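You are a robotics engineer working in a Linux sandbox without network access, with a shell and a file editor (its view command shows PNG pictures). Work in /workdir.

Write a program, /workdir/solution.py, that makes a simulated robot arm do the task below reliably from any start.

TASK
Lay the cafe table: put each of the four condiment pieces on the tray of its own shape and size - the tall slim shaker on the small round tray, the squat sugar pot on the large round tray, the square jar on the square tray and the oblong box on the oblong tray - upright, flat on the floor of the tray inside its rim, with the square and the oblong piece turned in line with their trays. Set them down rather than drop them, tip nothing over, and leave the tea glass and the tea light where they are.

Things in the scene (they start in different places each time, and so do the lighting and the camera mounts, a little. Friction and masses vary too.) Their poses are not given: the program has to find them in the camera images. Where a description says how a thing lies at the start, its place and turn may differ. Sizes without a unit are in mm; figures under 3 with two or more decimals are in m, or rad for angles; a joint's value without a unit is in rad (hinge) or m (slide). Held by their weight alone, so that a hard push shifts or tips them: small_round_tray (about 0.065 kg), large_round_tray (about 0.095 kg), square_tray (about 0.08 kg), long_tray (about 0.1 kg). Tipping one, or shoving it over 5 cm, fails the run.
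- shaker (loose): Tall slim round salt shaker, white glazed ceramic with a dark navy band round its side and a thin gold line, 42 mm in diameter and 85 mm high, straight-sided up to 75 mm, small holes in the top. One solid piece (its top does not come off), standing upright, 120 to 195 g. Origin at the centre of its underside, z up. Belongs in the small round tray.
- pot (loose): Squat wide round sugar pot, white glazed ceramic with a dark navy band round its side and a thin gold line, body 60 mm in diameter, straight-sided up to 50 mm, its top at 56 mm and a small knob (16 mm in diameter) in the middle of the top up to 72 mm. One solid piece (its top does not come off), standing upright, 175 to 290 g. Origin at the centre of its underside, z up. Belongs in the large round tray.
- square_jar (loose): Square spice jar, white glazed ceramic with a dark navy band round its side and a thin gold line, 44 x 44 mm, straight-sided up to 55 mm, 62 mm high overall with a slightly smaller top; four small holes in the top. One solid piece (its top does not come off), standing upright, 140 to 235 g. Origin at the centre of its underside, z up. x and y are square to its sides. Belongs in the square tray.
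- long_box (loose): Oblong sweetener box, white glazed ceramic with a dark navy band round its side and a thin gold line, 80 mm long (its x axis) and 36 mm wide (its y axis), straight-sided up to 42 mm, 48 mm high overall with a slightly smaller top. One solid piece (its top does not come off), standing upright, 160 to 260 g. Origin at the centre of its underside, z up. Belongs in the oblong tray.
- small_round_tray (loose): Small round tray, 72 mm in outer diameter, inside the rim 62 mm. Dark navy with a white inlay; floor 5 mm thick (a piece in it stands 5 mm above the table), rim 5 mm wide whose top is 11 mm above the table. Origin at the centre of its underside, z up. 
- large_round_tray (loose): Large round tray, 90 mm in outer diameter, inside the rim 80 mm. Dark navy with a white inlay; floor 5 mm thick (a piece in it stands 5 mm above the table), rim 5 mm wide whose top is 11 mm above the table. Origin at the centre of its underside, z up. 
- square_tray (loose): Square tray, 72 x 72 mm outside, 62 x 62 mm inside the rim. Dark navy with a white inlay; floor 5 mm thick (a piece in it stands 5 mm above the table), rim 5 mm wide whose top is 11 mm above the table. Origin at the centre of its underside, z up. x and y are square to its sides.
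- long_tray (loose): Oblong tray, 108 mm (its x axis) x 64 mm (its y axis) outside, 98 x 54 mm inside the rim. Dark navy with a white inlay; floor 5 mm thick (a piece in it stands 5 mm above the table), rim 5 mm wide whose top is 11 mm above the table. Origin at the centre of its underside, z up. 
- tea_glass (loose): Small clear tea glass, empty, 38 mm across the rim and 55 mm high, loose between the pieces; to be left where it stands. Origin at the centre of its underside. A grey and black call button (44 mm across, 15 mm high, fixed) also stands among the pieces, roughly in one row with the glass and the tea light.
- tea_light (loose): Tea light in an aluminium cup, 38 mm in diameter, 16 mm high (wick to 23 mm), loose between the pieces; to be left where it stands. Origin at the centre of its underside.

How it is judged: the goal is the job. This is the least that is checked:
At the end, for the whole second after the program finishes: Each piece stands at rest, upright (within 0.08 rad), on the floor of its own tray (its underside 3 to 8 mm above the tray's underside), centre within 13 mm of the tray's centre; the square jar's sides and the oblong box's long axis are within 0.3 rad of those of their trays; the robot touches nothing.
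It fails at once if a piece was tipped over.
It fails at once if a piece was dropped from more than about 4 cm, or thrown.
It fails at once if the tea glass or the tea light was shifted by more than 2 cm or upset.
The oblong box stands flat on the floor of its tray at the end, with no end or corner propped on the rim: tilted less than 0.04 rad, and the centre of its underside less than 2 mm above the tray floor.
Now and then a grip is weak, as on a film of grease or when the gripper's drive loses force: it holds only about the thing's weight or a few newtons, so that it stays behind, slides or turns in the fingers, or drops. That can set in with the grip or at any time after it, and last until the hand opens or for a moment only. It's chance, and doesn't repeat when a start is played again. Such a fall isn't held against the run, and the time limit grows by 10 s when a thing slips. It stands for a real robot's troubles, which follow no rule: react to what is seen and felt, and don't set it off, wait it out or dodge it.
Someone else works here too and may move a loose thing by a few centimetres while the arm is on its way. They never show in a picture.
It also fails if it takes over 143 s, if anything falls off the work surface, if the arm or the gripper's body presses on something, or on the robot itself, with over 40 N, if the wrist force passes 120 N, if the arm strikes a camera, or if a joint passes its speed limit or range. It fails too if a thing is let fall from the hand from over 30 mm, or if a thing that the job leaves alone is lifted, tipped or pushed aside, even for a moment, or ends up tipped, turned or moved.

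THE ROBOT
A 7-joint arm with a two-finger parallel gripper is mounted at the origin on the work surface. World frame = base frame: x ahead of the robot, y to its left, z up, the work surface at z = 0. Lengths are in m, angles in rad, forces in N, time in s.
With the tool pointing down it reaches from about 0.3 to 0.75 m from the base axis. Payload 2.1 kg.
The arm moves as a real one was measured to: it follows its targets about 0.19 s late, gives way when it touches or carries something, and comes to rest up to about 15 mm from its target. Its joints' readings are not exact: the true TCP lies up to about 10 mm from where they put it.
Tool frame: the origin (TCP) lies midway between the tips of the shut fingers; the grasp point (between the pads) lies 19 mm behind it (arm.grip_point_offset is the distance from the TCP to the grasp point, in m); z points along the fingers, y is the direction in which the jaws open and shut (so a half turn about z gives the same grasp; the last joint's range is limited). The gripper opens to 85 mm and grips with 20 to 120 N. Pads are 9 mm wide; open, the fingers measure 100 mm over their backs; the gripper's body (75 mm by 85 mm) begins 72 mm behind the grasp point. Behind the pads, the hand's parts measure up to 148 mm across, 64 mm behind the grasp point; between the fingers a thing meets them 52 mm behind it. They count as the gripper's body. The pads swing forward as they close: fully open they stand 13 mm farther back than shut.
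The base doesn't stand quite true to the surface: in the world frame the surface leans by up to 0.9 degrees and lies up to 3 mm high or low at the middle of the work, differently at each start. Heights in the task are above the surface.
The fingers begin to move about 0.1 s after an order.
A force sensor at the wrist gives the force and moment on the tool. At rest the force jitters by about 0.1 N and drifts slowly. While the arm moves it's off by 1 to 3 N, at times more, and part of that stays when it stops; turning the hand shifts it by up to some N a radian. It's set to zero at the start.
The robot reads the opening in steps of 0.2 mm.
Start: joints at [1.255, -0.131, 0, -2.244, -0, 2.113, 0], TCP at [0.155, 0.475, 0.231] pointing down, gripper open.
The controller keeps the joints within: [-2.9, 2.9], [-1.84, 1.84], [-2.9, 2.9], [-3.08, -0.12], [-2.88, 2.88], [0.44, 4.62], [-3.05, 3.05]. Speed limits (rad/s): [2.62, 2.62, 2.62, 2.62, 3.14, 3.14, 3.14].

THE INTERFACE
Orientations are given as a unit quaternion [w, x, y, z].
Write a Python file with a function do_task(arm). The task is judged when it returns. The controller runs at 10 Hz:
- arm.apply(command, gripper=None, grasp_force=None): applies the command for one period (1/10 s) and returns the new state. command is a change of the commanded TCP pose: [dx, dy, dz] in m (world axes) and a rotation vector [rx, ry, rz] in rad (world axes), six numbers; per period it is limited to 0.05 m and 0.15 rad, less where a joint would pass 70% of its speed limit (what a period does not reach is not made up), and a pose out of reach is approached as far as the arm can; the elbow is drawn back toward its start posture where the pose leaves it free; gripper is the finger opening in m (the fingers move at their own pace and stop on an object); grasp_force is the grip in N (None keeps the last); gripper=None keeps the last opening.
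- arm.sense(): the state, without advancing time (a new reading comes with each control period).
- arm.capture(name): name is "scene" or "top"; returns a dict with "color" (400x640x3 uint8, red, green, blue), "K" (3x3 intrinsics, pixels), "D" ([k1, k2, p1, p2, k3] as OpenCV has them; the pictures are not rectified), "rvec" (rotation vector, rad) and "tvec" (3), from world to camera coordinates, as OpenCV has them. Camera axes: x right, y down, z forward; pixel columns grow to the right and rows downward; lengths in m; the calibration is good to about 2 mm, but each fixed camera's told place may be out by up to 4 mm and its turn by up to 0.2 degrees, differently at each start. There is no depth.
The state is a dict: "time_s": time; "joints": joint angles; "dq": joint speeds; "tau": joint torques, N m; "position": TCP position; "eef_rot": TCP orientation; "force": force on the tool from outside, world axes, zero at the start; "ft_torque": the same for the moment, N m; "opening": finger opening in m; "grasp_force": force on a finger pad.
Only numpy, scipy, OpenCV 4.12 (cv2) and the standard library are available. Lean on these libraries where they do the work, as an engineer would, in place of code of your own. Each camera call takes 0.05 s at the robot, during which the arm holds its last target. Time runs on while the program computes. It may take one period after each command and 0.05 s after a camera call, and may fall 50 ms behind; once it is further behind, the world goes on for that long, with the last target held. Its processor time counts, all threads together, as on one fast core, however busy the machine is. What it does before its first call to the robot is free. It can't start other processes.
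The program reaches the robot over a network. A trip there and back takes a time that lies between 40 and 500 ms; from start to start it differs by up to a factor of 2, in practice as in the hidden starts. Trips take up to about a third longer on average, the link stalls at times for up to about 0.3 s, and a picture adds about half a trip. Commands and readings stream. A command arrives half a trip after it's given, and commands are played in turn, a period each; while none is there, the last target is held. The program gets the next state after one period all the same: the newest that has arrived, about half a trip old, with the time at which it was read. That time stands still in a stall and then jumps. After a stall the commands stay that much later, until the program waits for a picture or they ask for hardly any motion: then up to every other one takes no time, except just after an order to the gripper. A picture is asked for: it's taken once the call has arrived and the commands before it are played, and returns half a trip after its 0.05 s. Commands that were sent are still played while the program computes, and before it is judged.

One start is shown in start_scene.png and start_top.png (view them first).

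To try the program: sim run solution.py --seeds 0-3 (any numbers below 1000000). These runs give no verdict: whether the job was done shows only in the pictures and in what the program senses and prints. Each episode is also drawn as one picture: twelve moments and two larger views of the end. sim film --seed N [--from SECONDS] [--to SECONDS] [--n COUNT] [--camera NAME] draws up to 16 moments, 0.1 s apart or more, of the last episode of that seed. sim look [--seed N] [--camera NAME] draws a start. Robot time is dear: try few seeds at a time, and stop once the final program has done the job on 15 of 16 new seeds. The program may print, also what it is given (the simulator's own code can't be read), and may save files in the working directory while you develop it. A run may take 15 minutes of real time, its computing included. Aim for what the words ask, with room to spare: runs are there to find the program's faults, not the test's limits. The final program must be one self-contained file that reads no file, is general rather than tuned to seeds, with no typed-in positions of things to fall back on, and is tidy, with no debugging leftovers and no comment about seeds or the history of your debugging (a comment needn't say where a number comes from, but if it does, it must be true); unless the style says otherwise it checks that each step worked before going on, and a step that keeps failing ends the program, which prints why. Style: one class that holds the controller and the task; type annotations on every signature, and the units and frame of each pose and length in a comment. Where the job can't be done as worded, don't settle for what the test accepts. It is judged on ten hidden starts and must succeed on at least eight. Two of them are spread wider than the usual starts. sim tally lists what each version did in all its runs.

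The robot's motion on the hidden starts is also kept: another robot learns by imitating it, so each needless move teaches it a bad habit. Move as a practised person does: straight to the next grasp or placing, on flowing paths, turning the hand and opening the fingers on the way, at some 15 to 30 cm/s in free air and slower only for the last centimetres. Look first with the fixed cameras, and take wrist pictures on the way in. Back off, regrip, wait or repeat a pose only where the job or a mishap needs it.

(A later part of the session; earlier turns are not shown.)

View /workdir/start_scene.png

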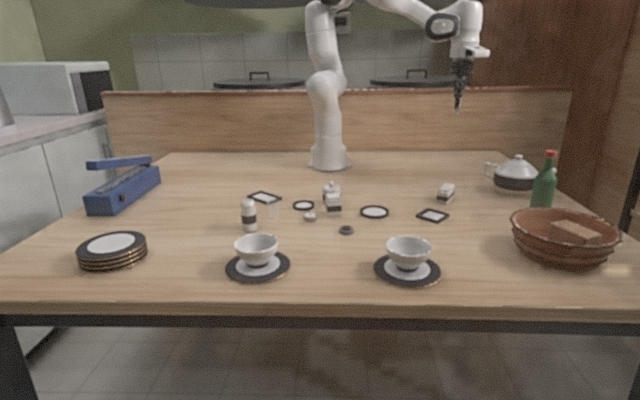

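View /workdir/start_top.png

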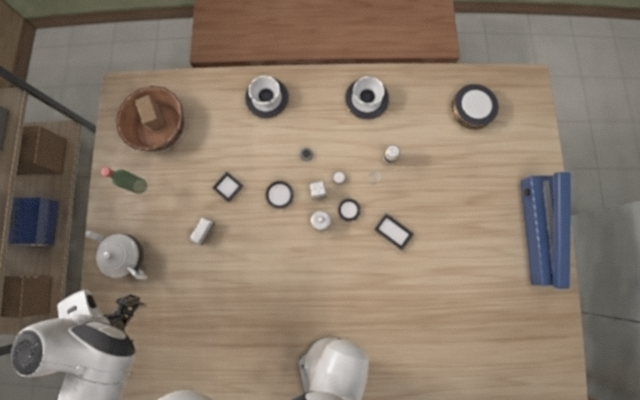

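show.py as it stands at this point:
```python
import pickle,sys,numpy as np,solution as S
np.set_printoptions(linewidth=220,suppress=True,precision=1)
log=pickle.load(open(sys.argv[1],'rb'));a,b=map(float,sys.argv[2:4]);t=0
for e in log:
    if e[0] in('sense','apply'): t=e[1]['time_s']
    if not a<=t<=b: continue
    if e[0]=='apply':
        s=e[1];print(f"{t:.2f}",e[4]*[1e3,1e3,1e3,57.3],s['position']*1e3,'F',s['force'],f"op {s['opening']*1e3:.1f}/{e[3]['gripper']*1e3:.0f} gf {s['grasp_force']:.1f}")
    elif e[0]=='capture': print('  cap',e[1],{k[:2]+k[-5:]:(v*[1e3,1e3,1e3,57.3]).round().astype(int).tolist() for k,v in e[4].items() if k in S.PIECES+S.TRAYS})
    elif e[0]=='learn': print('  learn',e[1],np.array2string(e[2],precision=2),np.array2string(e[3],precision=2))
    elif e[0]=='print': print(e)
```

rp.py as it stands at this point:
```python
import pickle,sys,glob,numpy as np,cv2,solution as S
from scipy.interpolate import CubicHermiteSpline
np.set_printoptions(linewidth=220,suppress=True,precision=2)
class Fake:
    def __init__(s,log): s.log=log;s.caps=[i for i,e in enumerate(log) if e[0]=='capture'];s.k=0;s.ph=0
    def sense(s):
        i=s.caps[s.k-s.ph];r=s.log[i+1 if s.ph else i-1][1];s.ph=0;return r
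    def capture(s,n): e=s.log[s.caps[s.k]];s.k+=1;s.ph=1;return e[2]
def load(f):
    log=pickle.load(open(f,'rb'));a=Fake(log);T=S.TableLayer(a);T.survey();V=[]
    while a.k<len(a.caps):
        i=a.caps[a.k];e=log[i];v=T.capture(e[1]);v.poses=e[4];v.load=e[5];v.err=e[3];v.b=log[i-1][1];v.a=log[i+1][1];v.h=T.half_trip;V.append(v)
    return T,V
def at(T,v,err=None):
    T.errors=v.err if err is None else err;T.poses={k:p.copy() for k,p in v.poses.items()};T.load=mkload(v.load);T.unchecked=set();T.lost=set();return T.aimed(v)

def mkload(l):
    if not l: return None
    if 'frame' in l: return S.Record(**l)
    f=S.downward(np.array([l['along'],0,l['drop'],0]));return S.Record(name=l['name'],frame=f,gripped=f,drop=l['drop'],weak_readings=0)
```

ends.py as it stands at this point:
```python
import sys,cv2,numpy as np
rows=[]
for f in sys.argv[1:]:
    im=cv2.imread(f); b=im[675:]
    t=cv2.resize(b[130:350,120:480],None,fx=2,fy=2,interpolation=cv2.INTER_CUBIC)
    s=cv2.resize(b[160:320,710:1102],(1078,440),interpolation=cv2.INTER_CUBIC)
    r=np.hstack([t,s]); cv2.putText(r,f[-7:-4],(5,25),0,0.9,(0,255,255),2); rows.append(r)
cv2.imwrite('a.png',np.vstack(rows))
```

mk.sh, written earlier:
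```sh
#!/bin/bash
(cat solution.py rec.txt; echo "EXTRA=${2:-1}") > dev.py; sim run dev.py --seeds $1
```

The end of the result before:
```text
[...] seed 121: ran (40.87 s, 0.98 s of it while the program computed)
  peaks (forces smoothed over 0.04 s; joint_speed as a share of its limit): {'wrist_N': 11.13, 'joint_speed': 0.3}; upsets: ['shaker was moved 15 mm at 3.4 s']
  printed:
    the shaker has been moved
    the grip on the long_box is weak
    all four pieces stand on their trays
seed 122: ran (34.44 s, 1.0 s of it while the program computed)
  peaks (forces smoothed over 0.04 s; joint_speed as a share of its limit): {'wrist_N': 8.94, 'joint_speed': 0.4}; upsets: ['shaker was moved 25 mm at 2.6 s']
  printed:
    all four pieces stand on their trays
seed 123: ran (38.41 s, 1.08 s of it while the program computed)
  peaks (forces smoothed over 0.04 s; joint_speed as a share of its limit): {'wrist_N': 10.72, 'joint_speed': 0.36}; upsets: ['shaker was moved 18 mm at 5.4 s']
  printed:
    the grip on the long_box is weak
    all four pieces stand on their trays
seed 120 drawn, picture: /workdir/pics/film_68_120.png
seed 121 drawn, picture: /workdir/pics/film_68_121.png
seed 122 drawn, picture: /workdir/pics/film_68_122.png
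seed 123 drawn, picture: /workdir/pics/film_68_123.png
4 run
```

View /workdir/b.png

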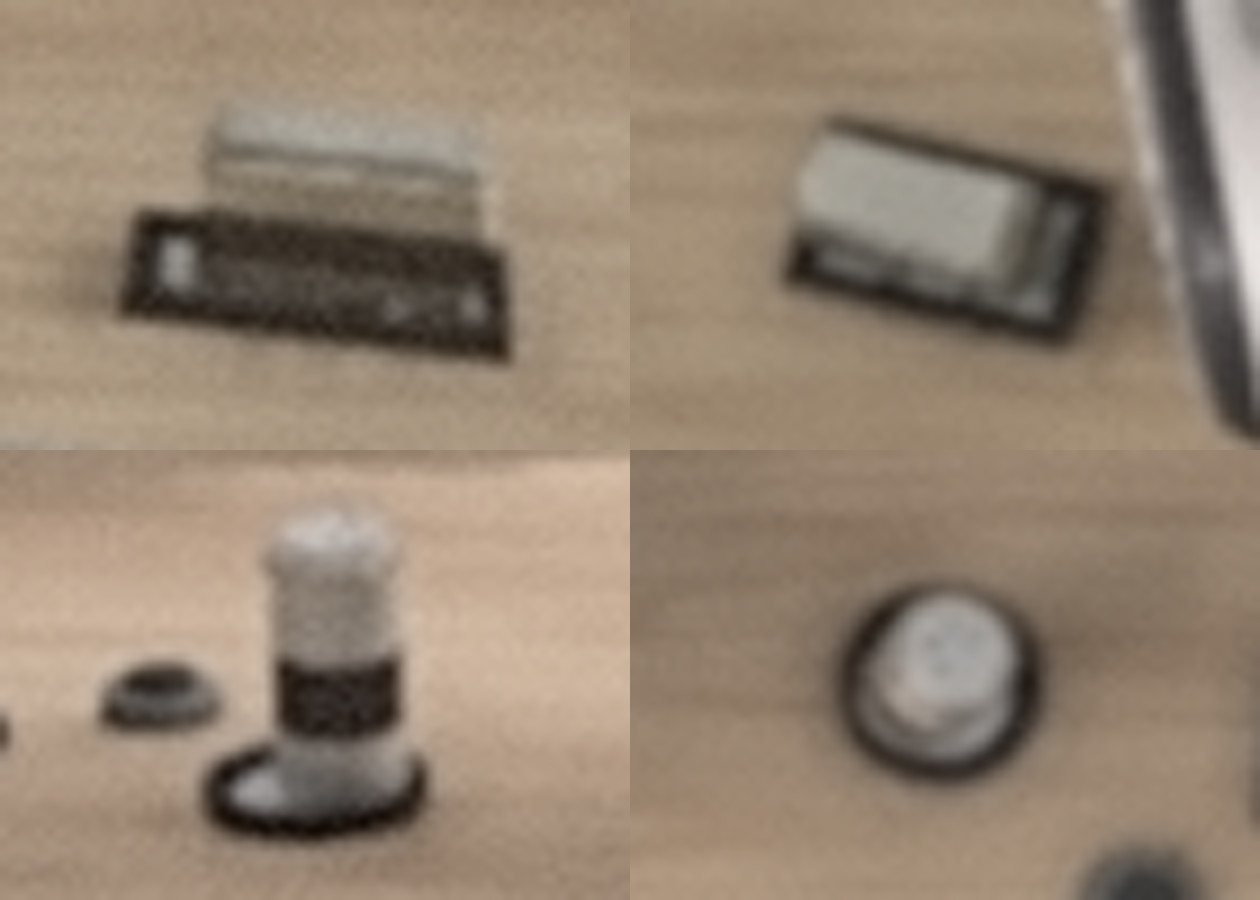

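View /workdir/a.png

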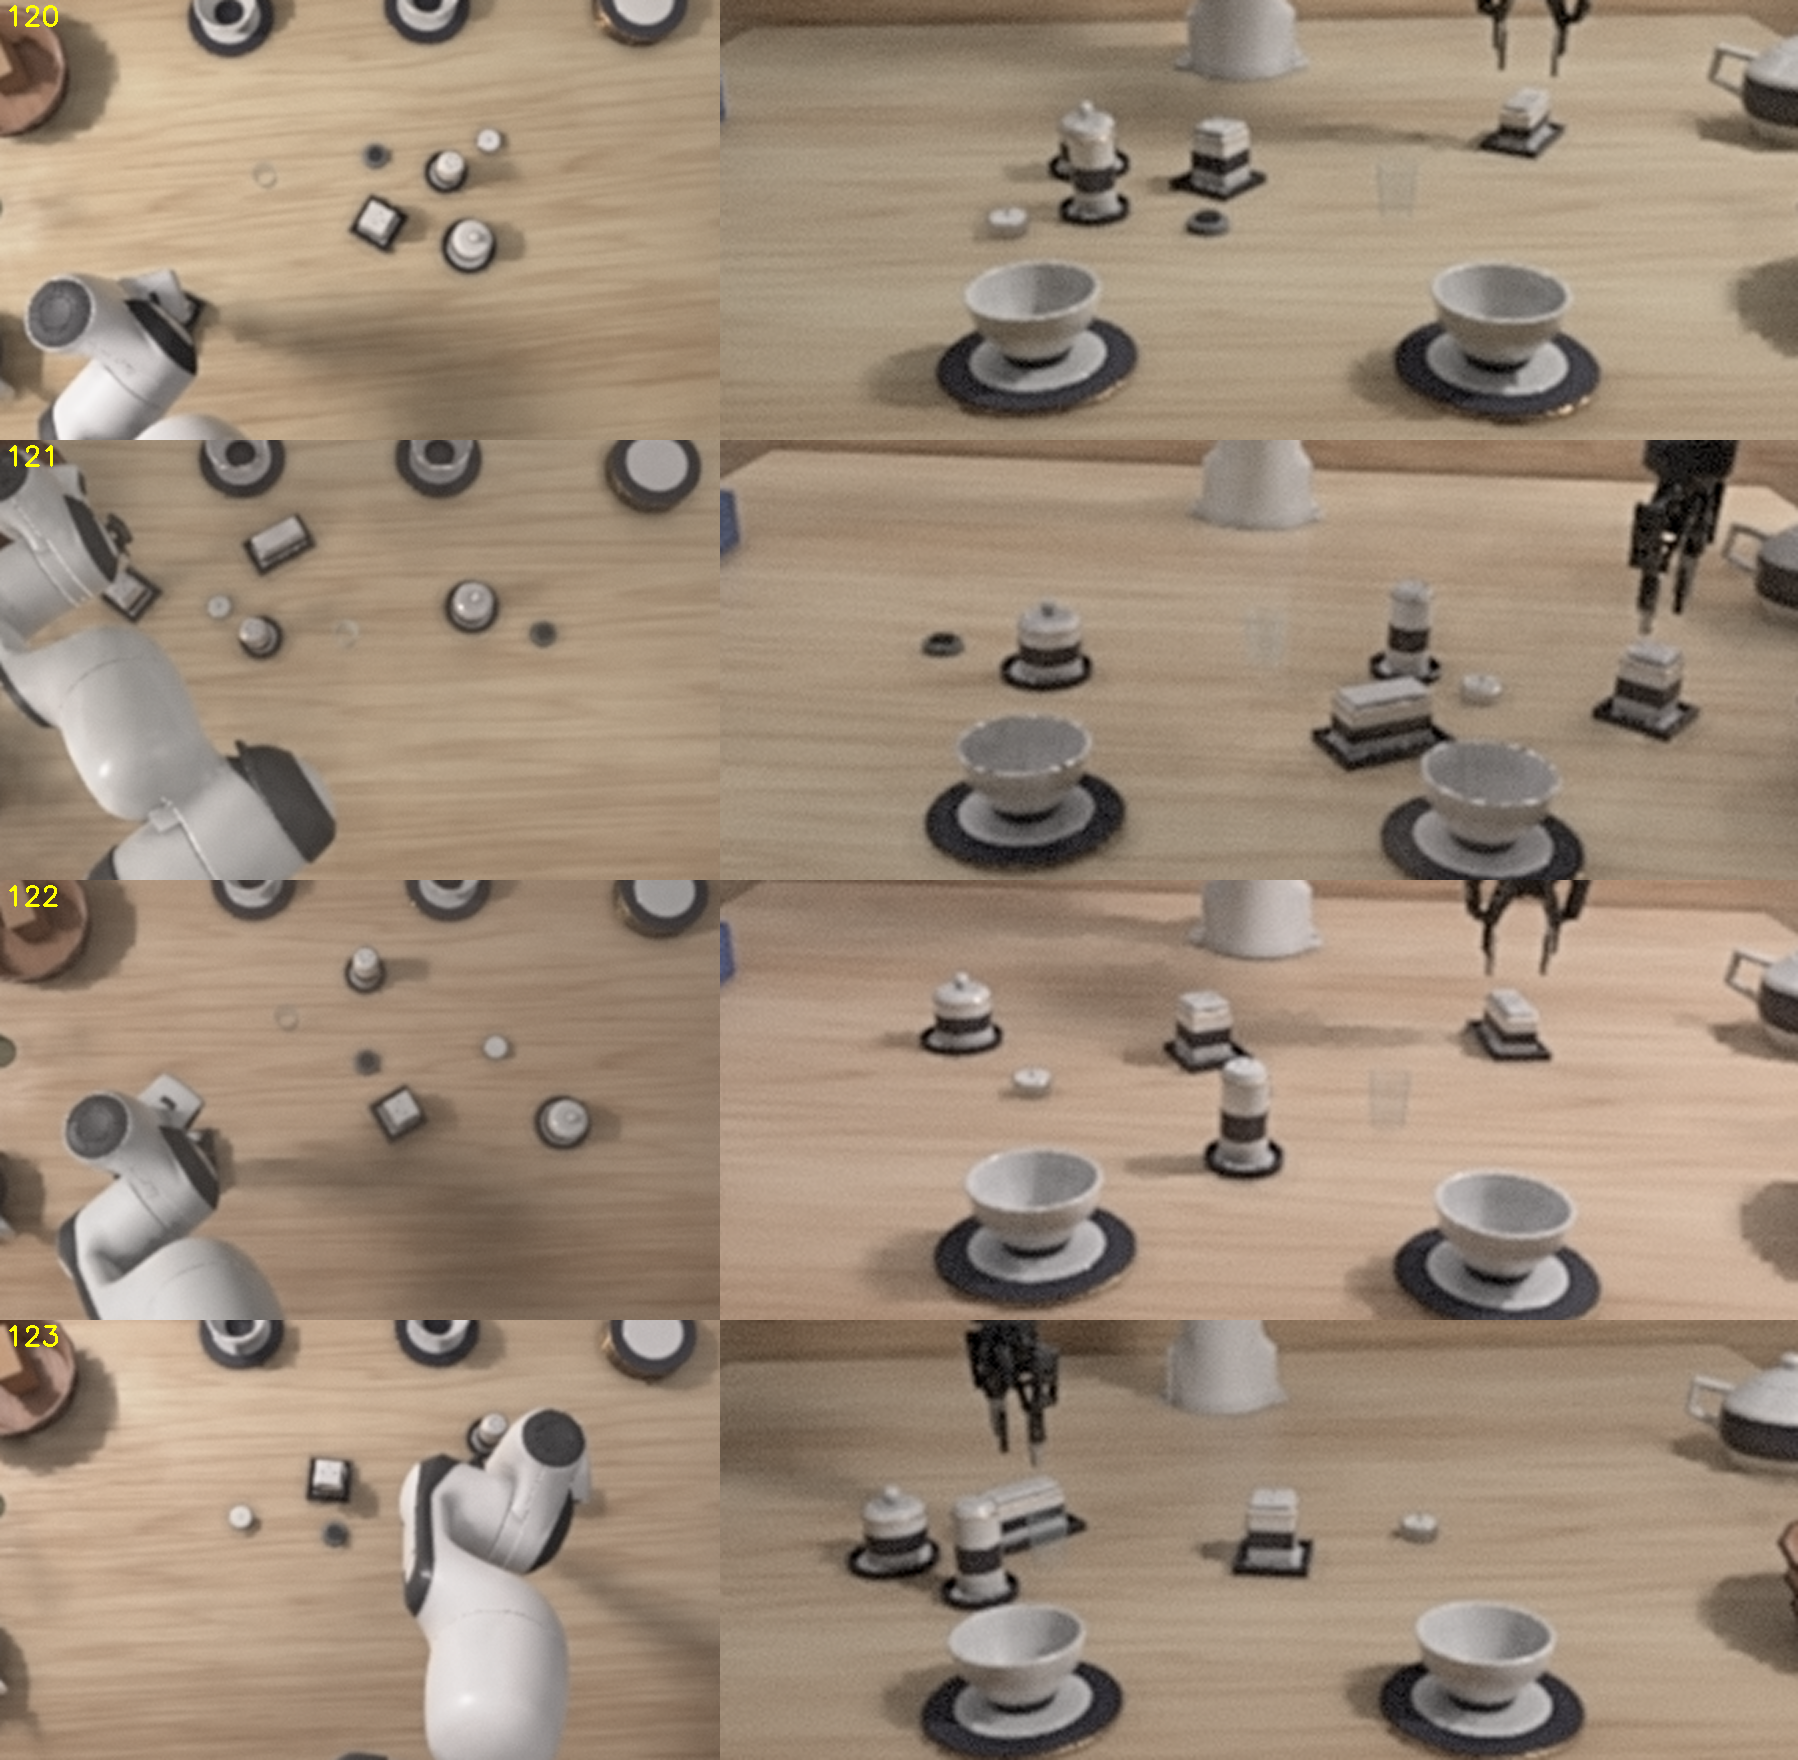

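```bash
cd /workdir && ./mk.sh 120 | tee o.txt; f=$(grep -o 'data/run_[^ ]*pkl' o.txt); python show.py $f 0 40 | grep -E "cap|print" | grep -oE "cap (top|scene)|'log_box': \[[^]]*\]|'print'.*" | paste -sd' ' | sed 's/cap /\ncap /g'; python - $f <<'EOF'
import pickle,cv2,numpy as np,sys
log=pickle.load(open(sys.argv[1],'rb'))
caps=[e for e in log if e[0]=='capture']
ims=[]
for i,e in enumerate(caps):
    p=e[2]; px=cv2.projectPoints(np.array([[*caps[2][4]['long_box'][:2],0.03]]),p['rvec'],p['tvec'],p['K'],p['D'])[0].ravel().astype(int)
    c=p['color'][px[1]-30:px[1]+30,px[0]-30:px[0]+30,::-1]; c=cv2.resize(c,None,fx=5,fy=5,interpolation=cv2.INTER_CUBIC); cv2.putText(c,str(i),(5,25),0,.9,(0,255,255),2); ims.append(c)
while len(ims)%6: ims.append(ims[0]*0)
cv2.imwrite('a.png',np.vstack([np.hstack(ims[i:i+6]) for i in range(0,len(ims),6)]))
EOF
```

View /workdir/a.png

```text
seed 120: ran (36.99 s, 1.01 s of it while the program computed)
  peaks (forces smoothed over 0.04 s; joint_speed as a share of its limit): {'wrist_N': 6.86, 'joint_speed': 0.44}
  printed:
    8.7 touch square_jar True [-2.5  0.2 -1.2 -1.2] along -1.6 drop -0.1
    16.2 touch pot True [ 0.2 -0.6 -1.   1.4] along -0.3 drop 0.1
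    23.4 touch shaker True [-2.7 -0.2 -1.  -3.6] along 0.0 drop -0.5
    31.4 touch long_box True [ 1.4 -0.1  1.3  1.4] along -0.9 drop -0.7
    32.8 all four pieces stand on their trays
    final shaker [-4.6  3.5] -0.00; pot [6.6 3.4] -0.00; square_jar [1.2 5.1] 0.02; long_box [4.2 0.7] 0.02;
    data/run_23082_2837.pkl
seed 120 drawn, picture: /workdir/pics/film_69_120.png
1 run

cap top 
cap scene 
cap scene 'log_box': [676, 165, 0, 126] 
cap top 'log_box': [676, 165, 0, 126] 
cap top 'log_box': [676, 165, 0, 126] 
cap scene 'log_box': [676, 165, 0, 126] 'print', 8.6583, ('touch', 'square_jar', True, array([-2.5,  0.2, -1.2, -1.2]), 'along', np.float64(-1.6), 'drop', np.float64(-0.1))) 
cap top 'log_box': [676, 165, 0, 126] 
cap scene 'log_box': [676, 165, 0, 126] 
cap top 'log_box': [676, 165, 0, 126] 
cap scene 'log_box': [676, 165, 0, 126] 'print', 16.2417, ('touch', 'pot', True, array([ 0.2, -0.6, -1. ,  1.4]), 'along', np.float64(-0.3), 'drop', np.float64(0.1))) 
cap top 'log_box': [676, 165, 0, 126] 
cap scene 'log_box': [676, 165, 0, 126] 
cap top 'log_box': [676, 165, 0, 126] 
cap scene 'log_box': [676, 165, 0, 126] 'print', 23.4417, ('touch', 'shaker', True, array([-2.7, -0.2, -1. , -3.6]), 'along', np.float64(0.0), 'drop', np.float64(-0.5))) 
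cap top 'log_box': [676, 165, 0, 126] 
cap scene 'log_box': [676, 165, 0, 126] 
cap top 
cap scene 'print', 31.4417, ('touch', 'long_box', True, array([ 1.4, -0.1,  1.3,  1.4]), 'along', np.float64(-0.9), 'drop', np.float64(-0.7))) 
cap top 'log_box': [337, 318, 5, -30] 
cap scene 'log_box': [337, 318, 5, -30] 'print', 32.8167, ('all four pieces stand on their trays',)) 
cap top 'log_box': [337, 318, 5, -30]
```

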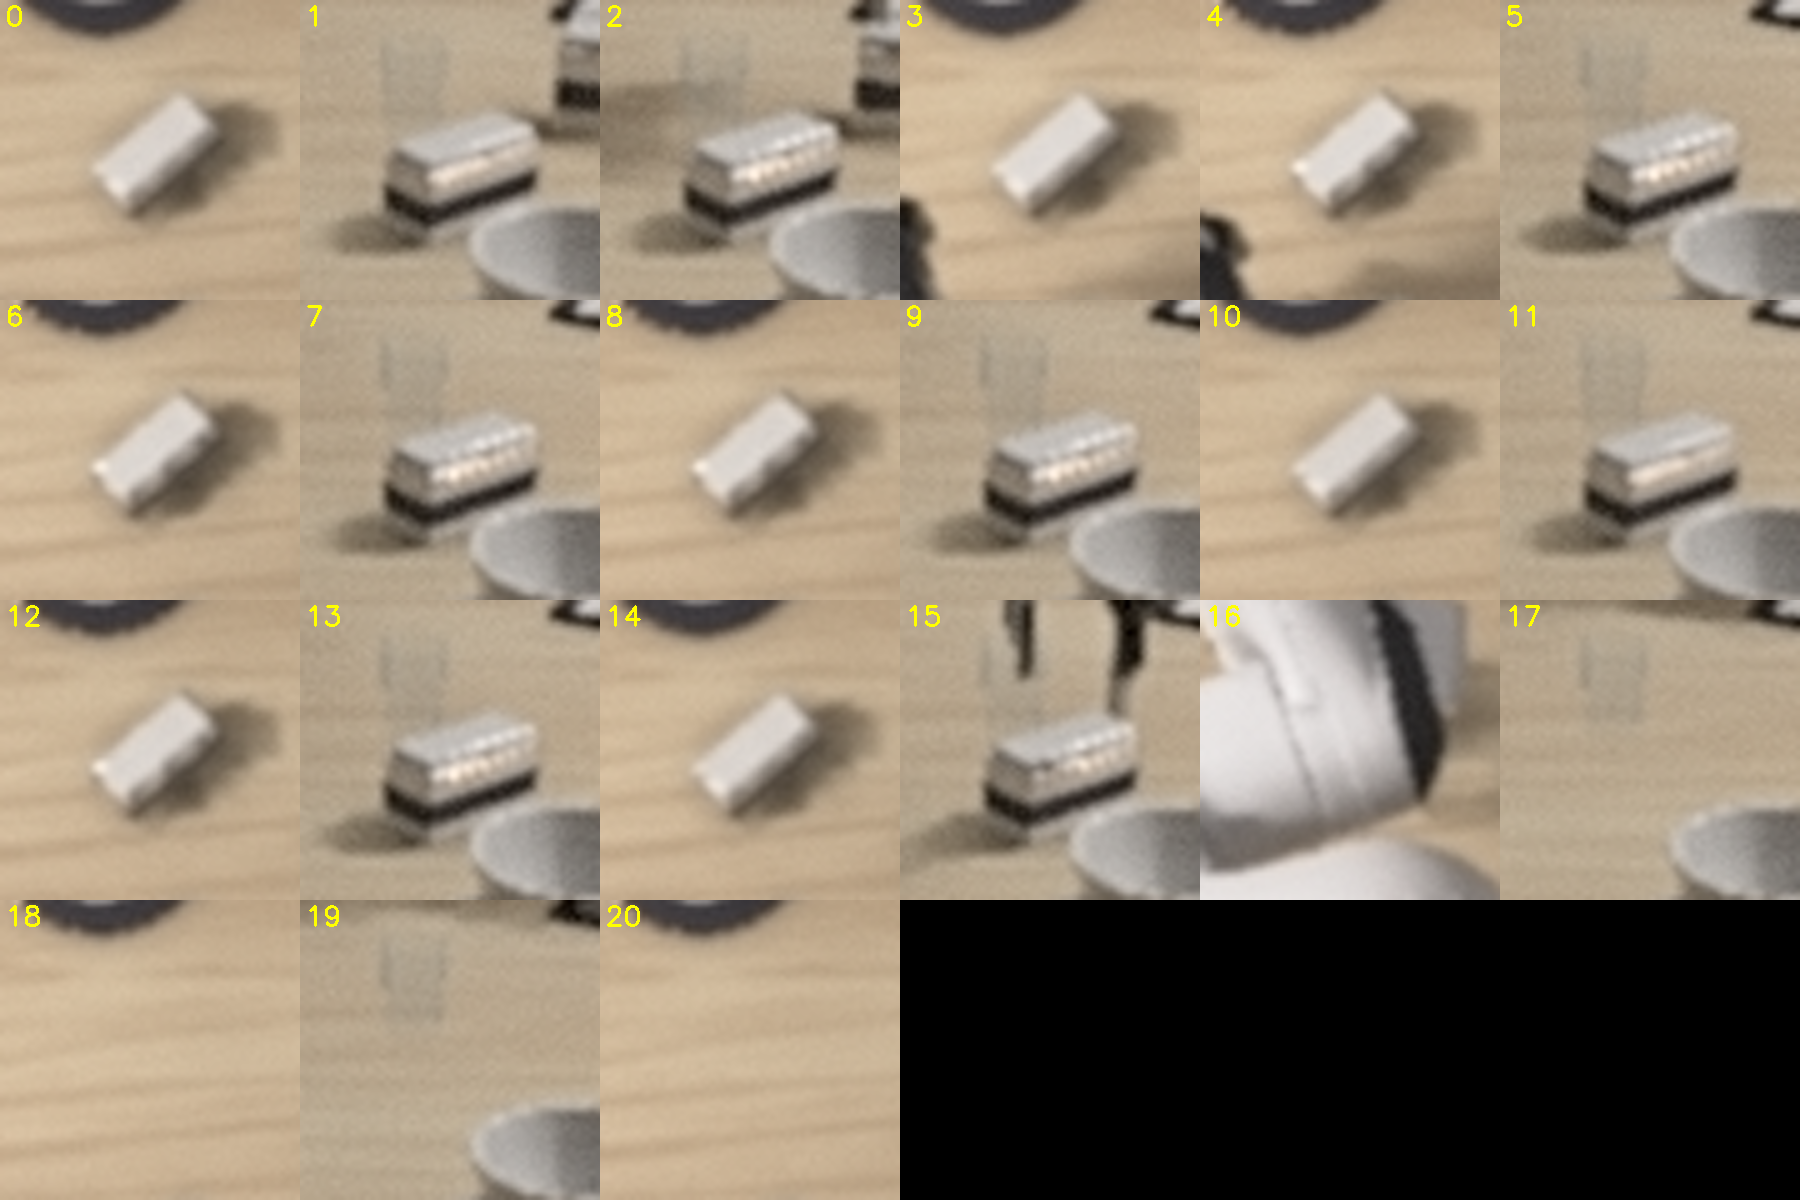

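```bash
cd /workdir && cat > mg.py <<'EOF'
from rp import *
from multiprocessing import Pool
def one(f):
    T,V=load(f);O=[]
    for k,v in enumerate(V[:-2]):
        if v.name!='scene': continue
        w=at(T,v,V[k+1].err);h=S.pose_of(T.links(v.joints)[7])
        n=S.TRAY_OF[v.load['name']] if v.load else min([p for p in S.PIECES if p in v.poses],key=lambda p:np.linalg.norm((v.poses[p]-h)[:2]))
        true=v.poses[n];oth=T.things(n)+T.gripper(w)+T.carried(w);p,sd=T.fit_pose(w,n,true,oth)
        O.append((np.linalg.norm((p-true)[:2]/np.hypot(sd,(.002,.0014))).round(1),f[-14:-4],k,n,((p-true)[:2]*1e3).round(1),(sd*1e3).round(1)))
    return O
if __name__=='__main__':
    R=sum(Pool(4).map(one,[f for f in sorted(glob.glob('data/run_*.pkl')) if '22508' not in f]),[]);R.sort(key=lambda r:-r[0])
    print(len(R),np.percentile([r[0] for r in R],[50,90]))
    for r in R[:10]: print(*r)
    print([r for r in R if '23082' in r[1] and r[3]=='long_box'])
EOF
OPENBLAS_NUM_THREADS=1 python mg.py
```

```text
126 [0.7 1.7]
3.3 23082_2837 13 long_box [7.2 0.8] [0.9 0.6]
3.0 21617_2740 13 pot [ 0.4 -4.4] [0.9 0.5]
2.7 21611_2568 9 square_jar [-5.  -2.1] [0.8 0.5]
2.7 21611_2568 13 long_box [-4.6 -2.3] [0.6 0.6]
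2.7 22236_2644 5 square_jar [-1.3 -4.5] [1.8 0.9]
2.4 21972_2634 9 shaker [-1.4 -3.4] [1.1 0.5]
2.3 21611_2568 5 shaker [-4.9  0.7] [0.9 0.5]
2.0 22777_2596 13 pot [-2.2 -2.6] [0.9 0.6]
1.9 21972_2634 5 long_box [-3.6 -1.3] [0.9 0.7]
1.9 22236_2644 17 pot [-0.8  2.9] [1.2 0.7]
[(np.float64(3.3), '23082_2837', 13, 'long_box', array([7.2, 0.8]), array([0.9, 0.6]))]
```

```bash
cd /workdir && md5sum solution.py; sim run solution.py --seeds 124-127 | tee o.txt; python ends.py $(grep -o '/workdir/pics/[^ ]*png' o.txt); sim tally
```

View /workdir/a.png

```text
68a093d82f241c28bb8f4649117ccd79  solution.py
seed 124: ran (33.28 s, 0.75 s of it while the program computed)
  peaks (forces smoothed over 0.04 s; joint_speed as a share of its limit): {'wrist_N': 9.8, 'joint_speed': 0.29}
  printed:
    all four pieces stand on their trays
seed 125: ran (36.11 s, 0.88 s of it while the program computed)
  peaks (forces smoothed over 0.04 s; joint_speed as a share of its limit): {'wrist_N': 9.2, 'joint_speed': 0.44}; upsets: ['shaker was moved 32 mm at 1.9 s']
  printed:
    the shaker has been moved
    all four pieces stand on their trays
seed 126: ran (38.93 s, 0.87 s of it while the program computed)
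  peaks (forces smoothed over 0.04 s; joint_speed as a share of its limit): {'wrist_N': 9.64, 'joint_speed': 0.38}; upsets: ['shaker was moved 18 mm at 3.3 s']
  printed:
    the grip on the long_box is weak
    all four pieces stand on their trays
seed 127: ran (34.46 s, 0.74 s of it while the program computed)
  peaks (forces smoothed over 0.04 s; joint_speed as a share of its limit): {'wrist_N': 7.77, 'joint_speed': 0.4}
  printed:
    the pot has been moved
    all four pieces stand on their trays
seed 124 drawn, picture: /workdir/pics/film_73_124.png
seed 125 drawn, picture: /workdir/pics/film_73_125.png
seed 126 drawn, picture: /workdir/pics/film_73_126.png
seed 127 drawn, picture: /workdir/pics/film_73_127.png
4 run
versions 1-1: 12 runs
version 2, exp1.py: 2 runs, on seeds 0-1; peak wrist force 1 N, highest fall 0 mm, largest shift of a thing to be left alone 0 mm
version 3, dev.py: 2 runs, on seeds 0-1; peak wrist force 11 N, highest fall 0 mm, largest shift of a thing to be left alone 0 mm
version 4, dev.py: 6 runs, on seeds 2-7; peak wrist force 16 N, highest fall 0 mm, largest shift of a thing to be left alone 0 mm
version 5, dev.py: 6 runs, on seeds 8-13; peak wrist force 15 N, highest fall 0 mm, largest shift of a thing to be left alone 0 mm
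version 6, dev.py: 8 runs, on seeds 14-21; peak wrist force 14 N, highest fall 0 mm, largest shift of a thing to be left alone 0 mm
version 7, dev.py: 4 runs, on seeds 16,22-24; peak wrist force 11 N, highest fall 0 mm, largest shift of a thing to be left alone 0 mm
version 8, solution.py: 8 runs, on seeds 100-107; peak wrist force 12 N, highest fall 0 mm, largest shift of a thing to be left alone 0 mm
version 9, dev.py: 1 runs, on seeds 105; peak wrist force 11 N, highest fall 0 mm, largest shift of a thing to be left alone 0 mm
version 10, solution.py: 5 runs, on seeds 105,108-111; peak wrist force 11 N, highest fall 0 mm, largest shift of a thing to be left alone 0 mm
version 11, dev.py: 1 runs, on seeds 109; peak wrist force 10 N, highest fall 0 mm, largest shift of a thing to be left alone 0 mm
version 12, dev.py: 2 runs, on seeds 109,120; peak wrist force 11 N, highest fall 0 mm, largest shift of a thing to be left alone 0 mm
version 13, solution.py as it stands: 16 runs, on seeds 112-127; peak wrist force 12 N, highest fall 8 mm, largest shift of a thing to be left alone 0 mm
```

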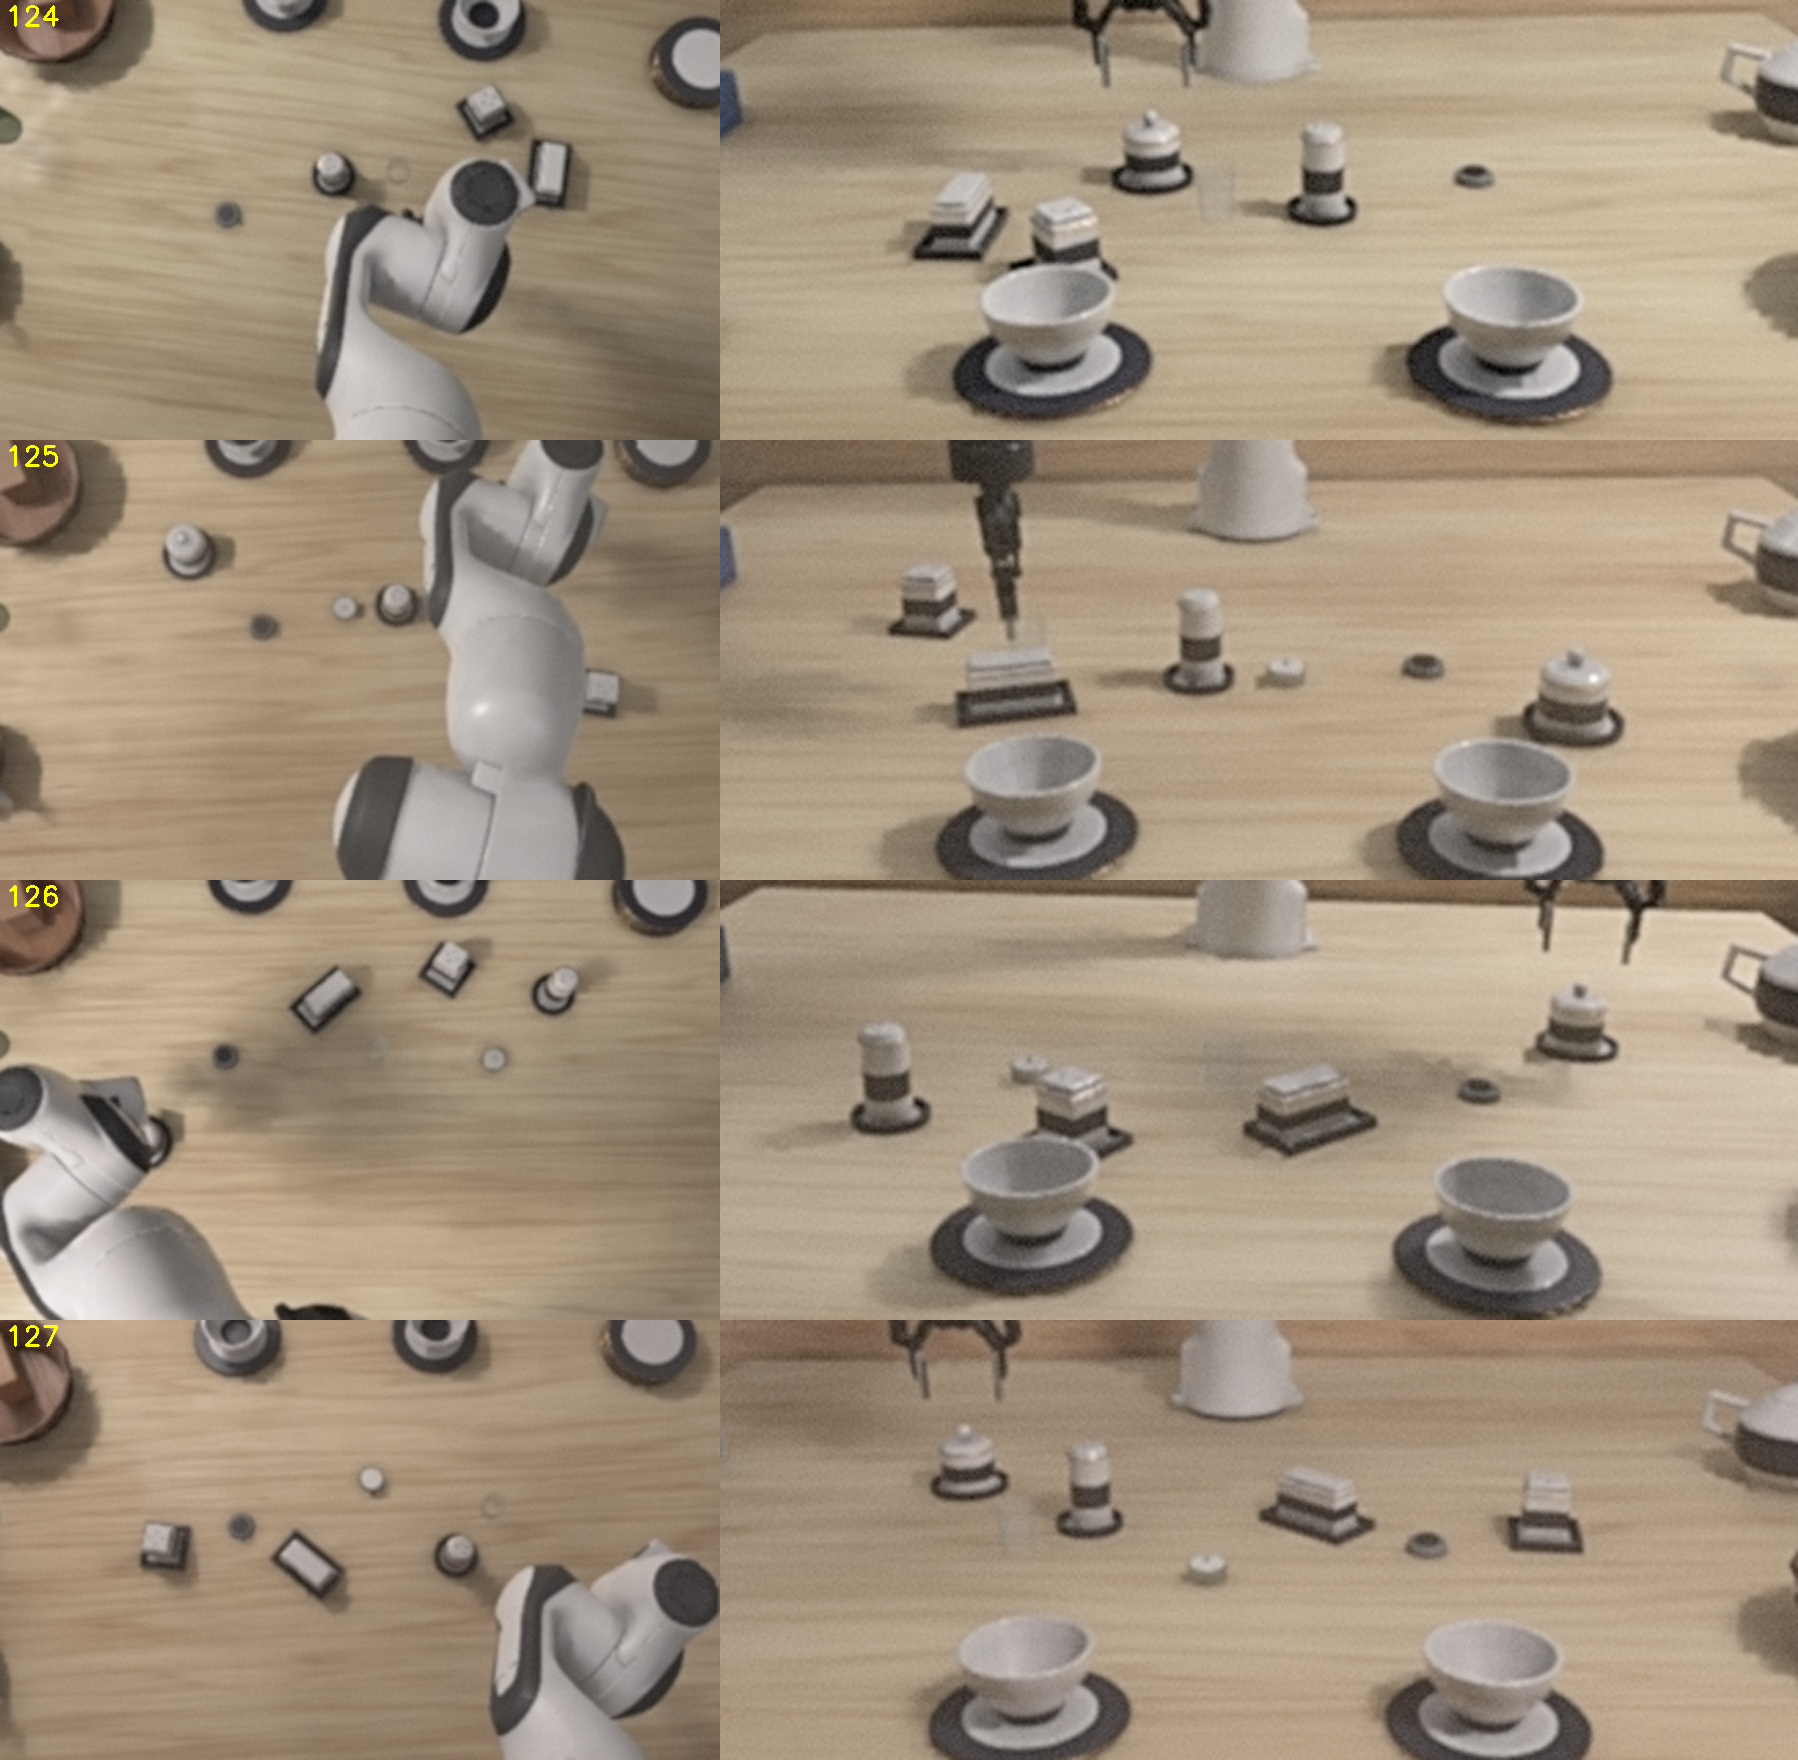

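```bash
cd /workdir && p=$(sim film --seed 127 --from 0 --to 28 --n 16 | grep -o '/workdir[^ ]*'); python - $p <<'EOF'
import cv2,sys,numpy as np
im=cv2.imread(sys.argv[1]);h=im.shape[0]//4;print(im.shape)
c=[cv2.resize(im[r*h+80:r*h+150,k*300+70:k*300+230],None,fx=3,fy=3,interpolation=cv2.INTER_CUBIC) for r in range(4) for k in range(4)]
cv2.imwrite('a.png',np.vstack([np.hstack(c[i:i+4]) for i in range(0,16,4)]))
EOF
grep -nE "open\(|seed|pickle|debug|TODO" solution.py; md5sum solution.py
```

View /workdir/a.png

```text
(900, 1200, 3)
68a093d82f241c28bb8f4649117ccd79  solution.py
```

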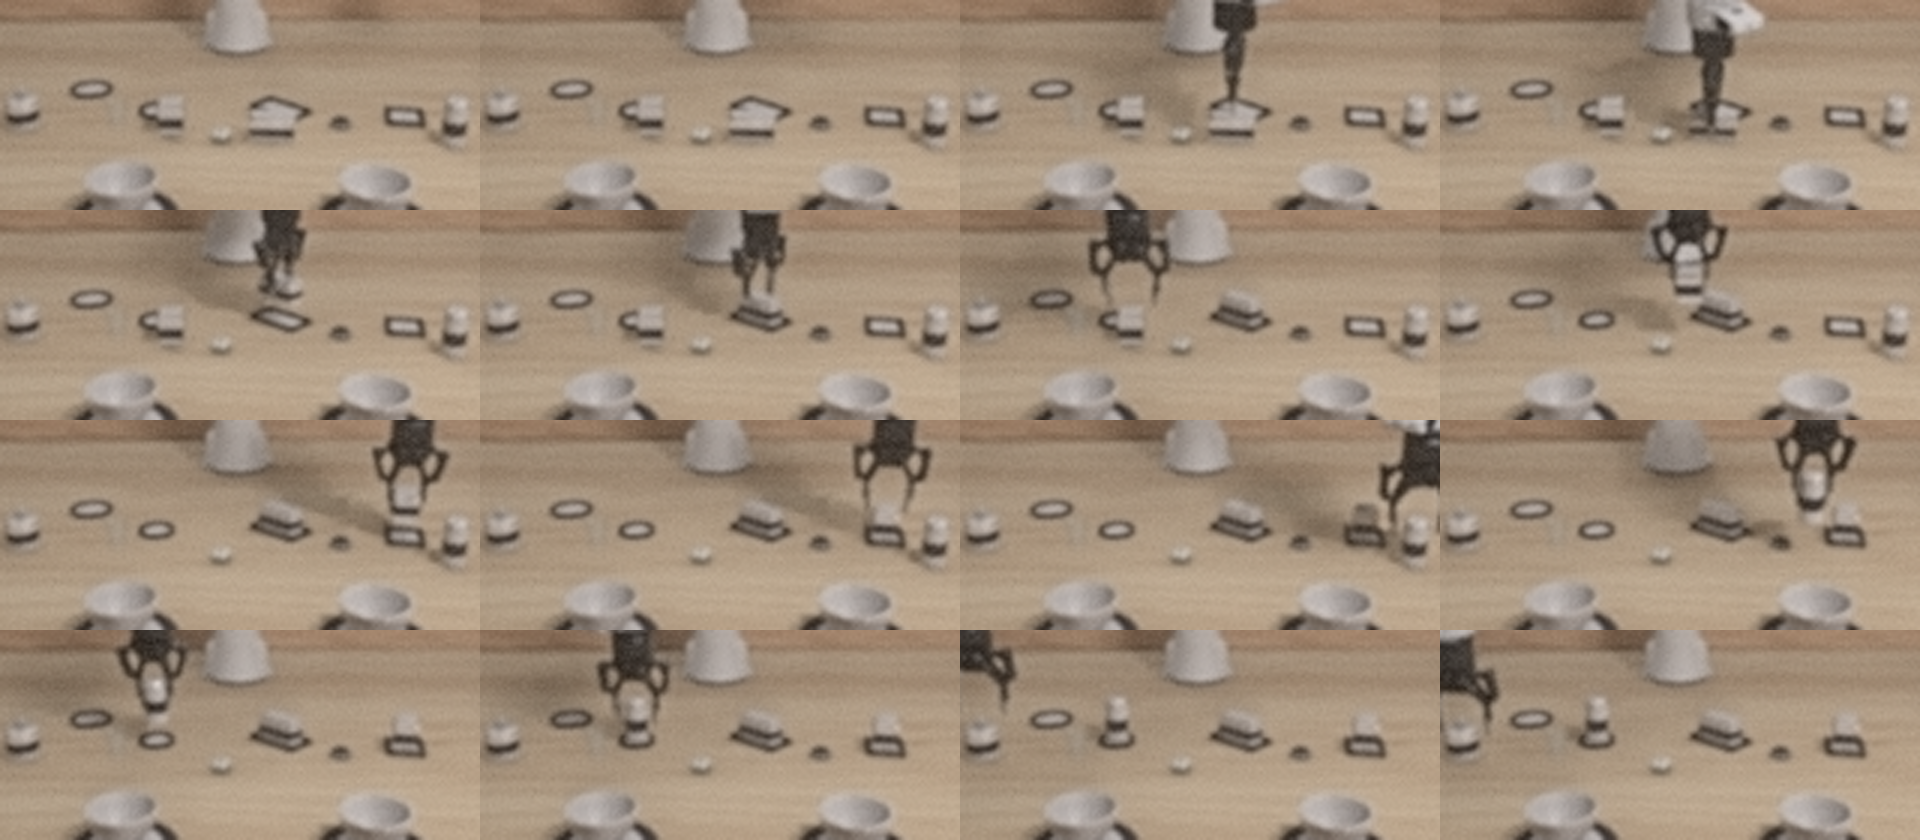

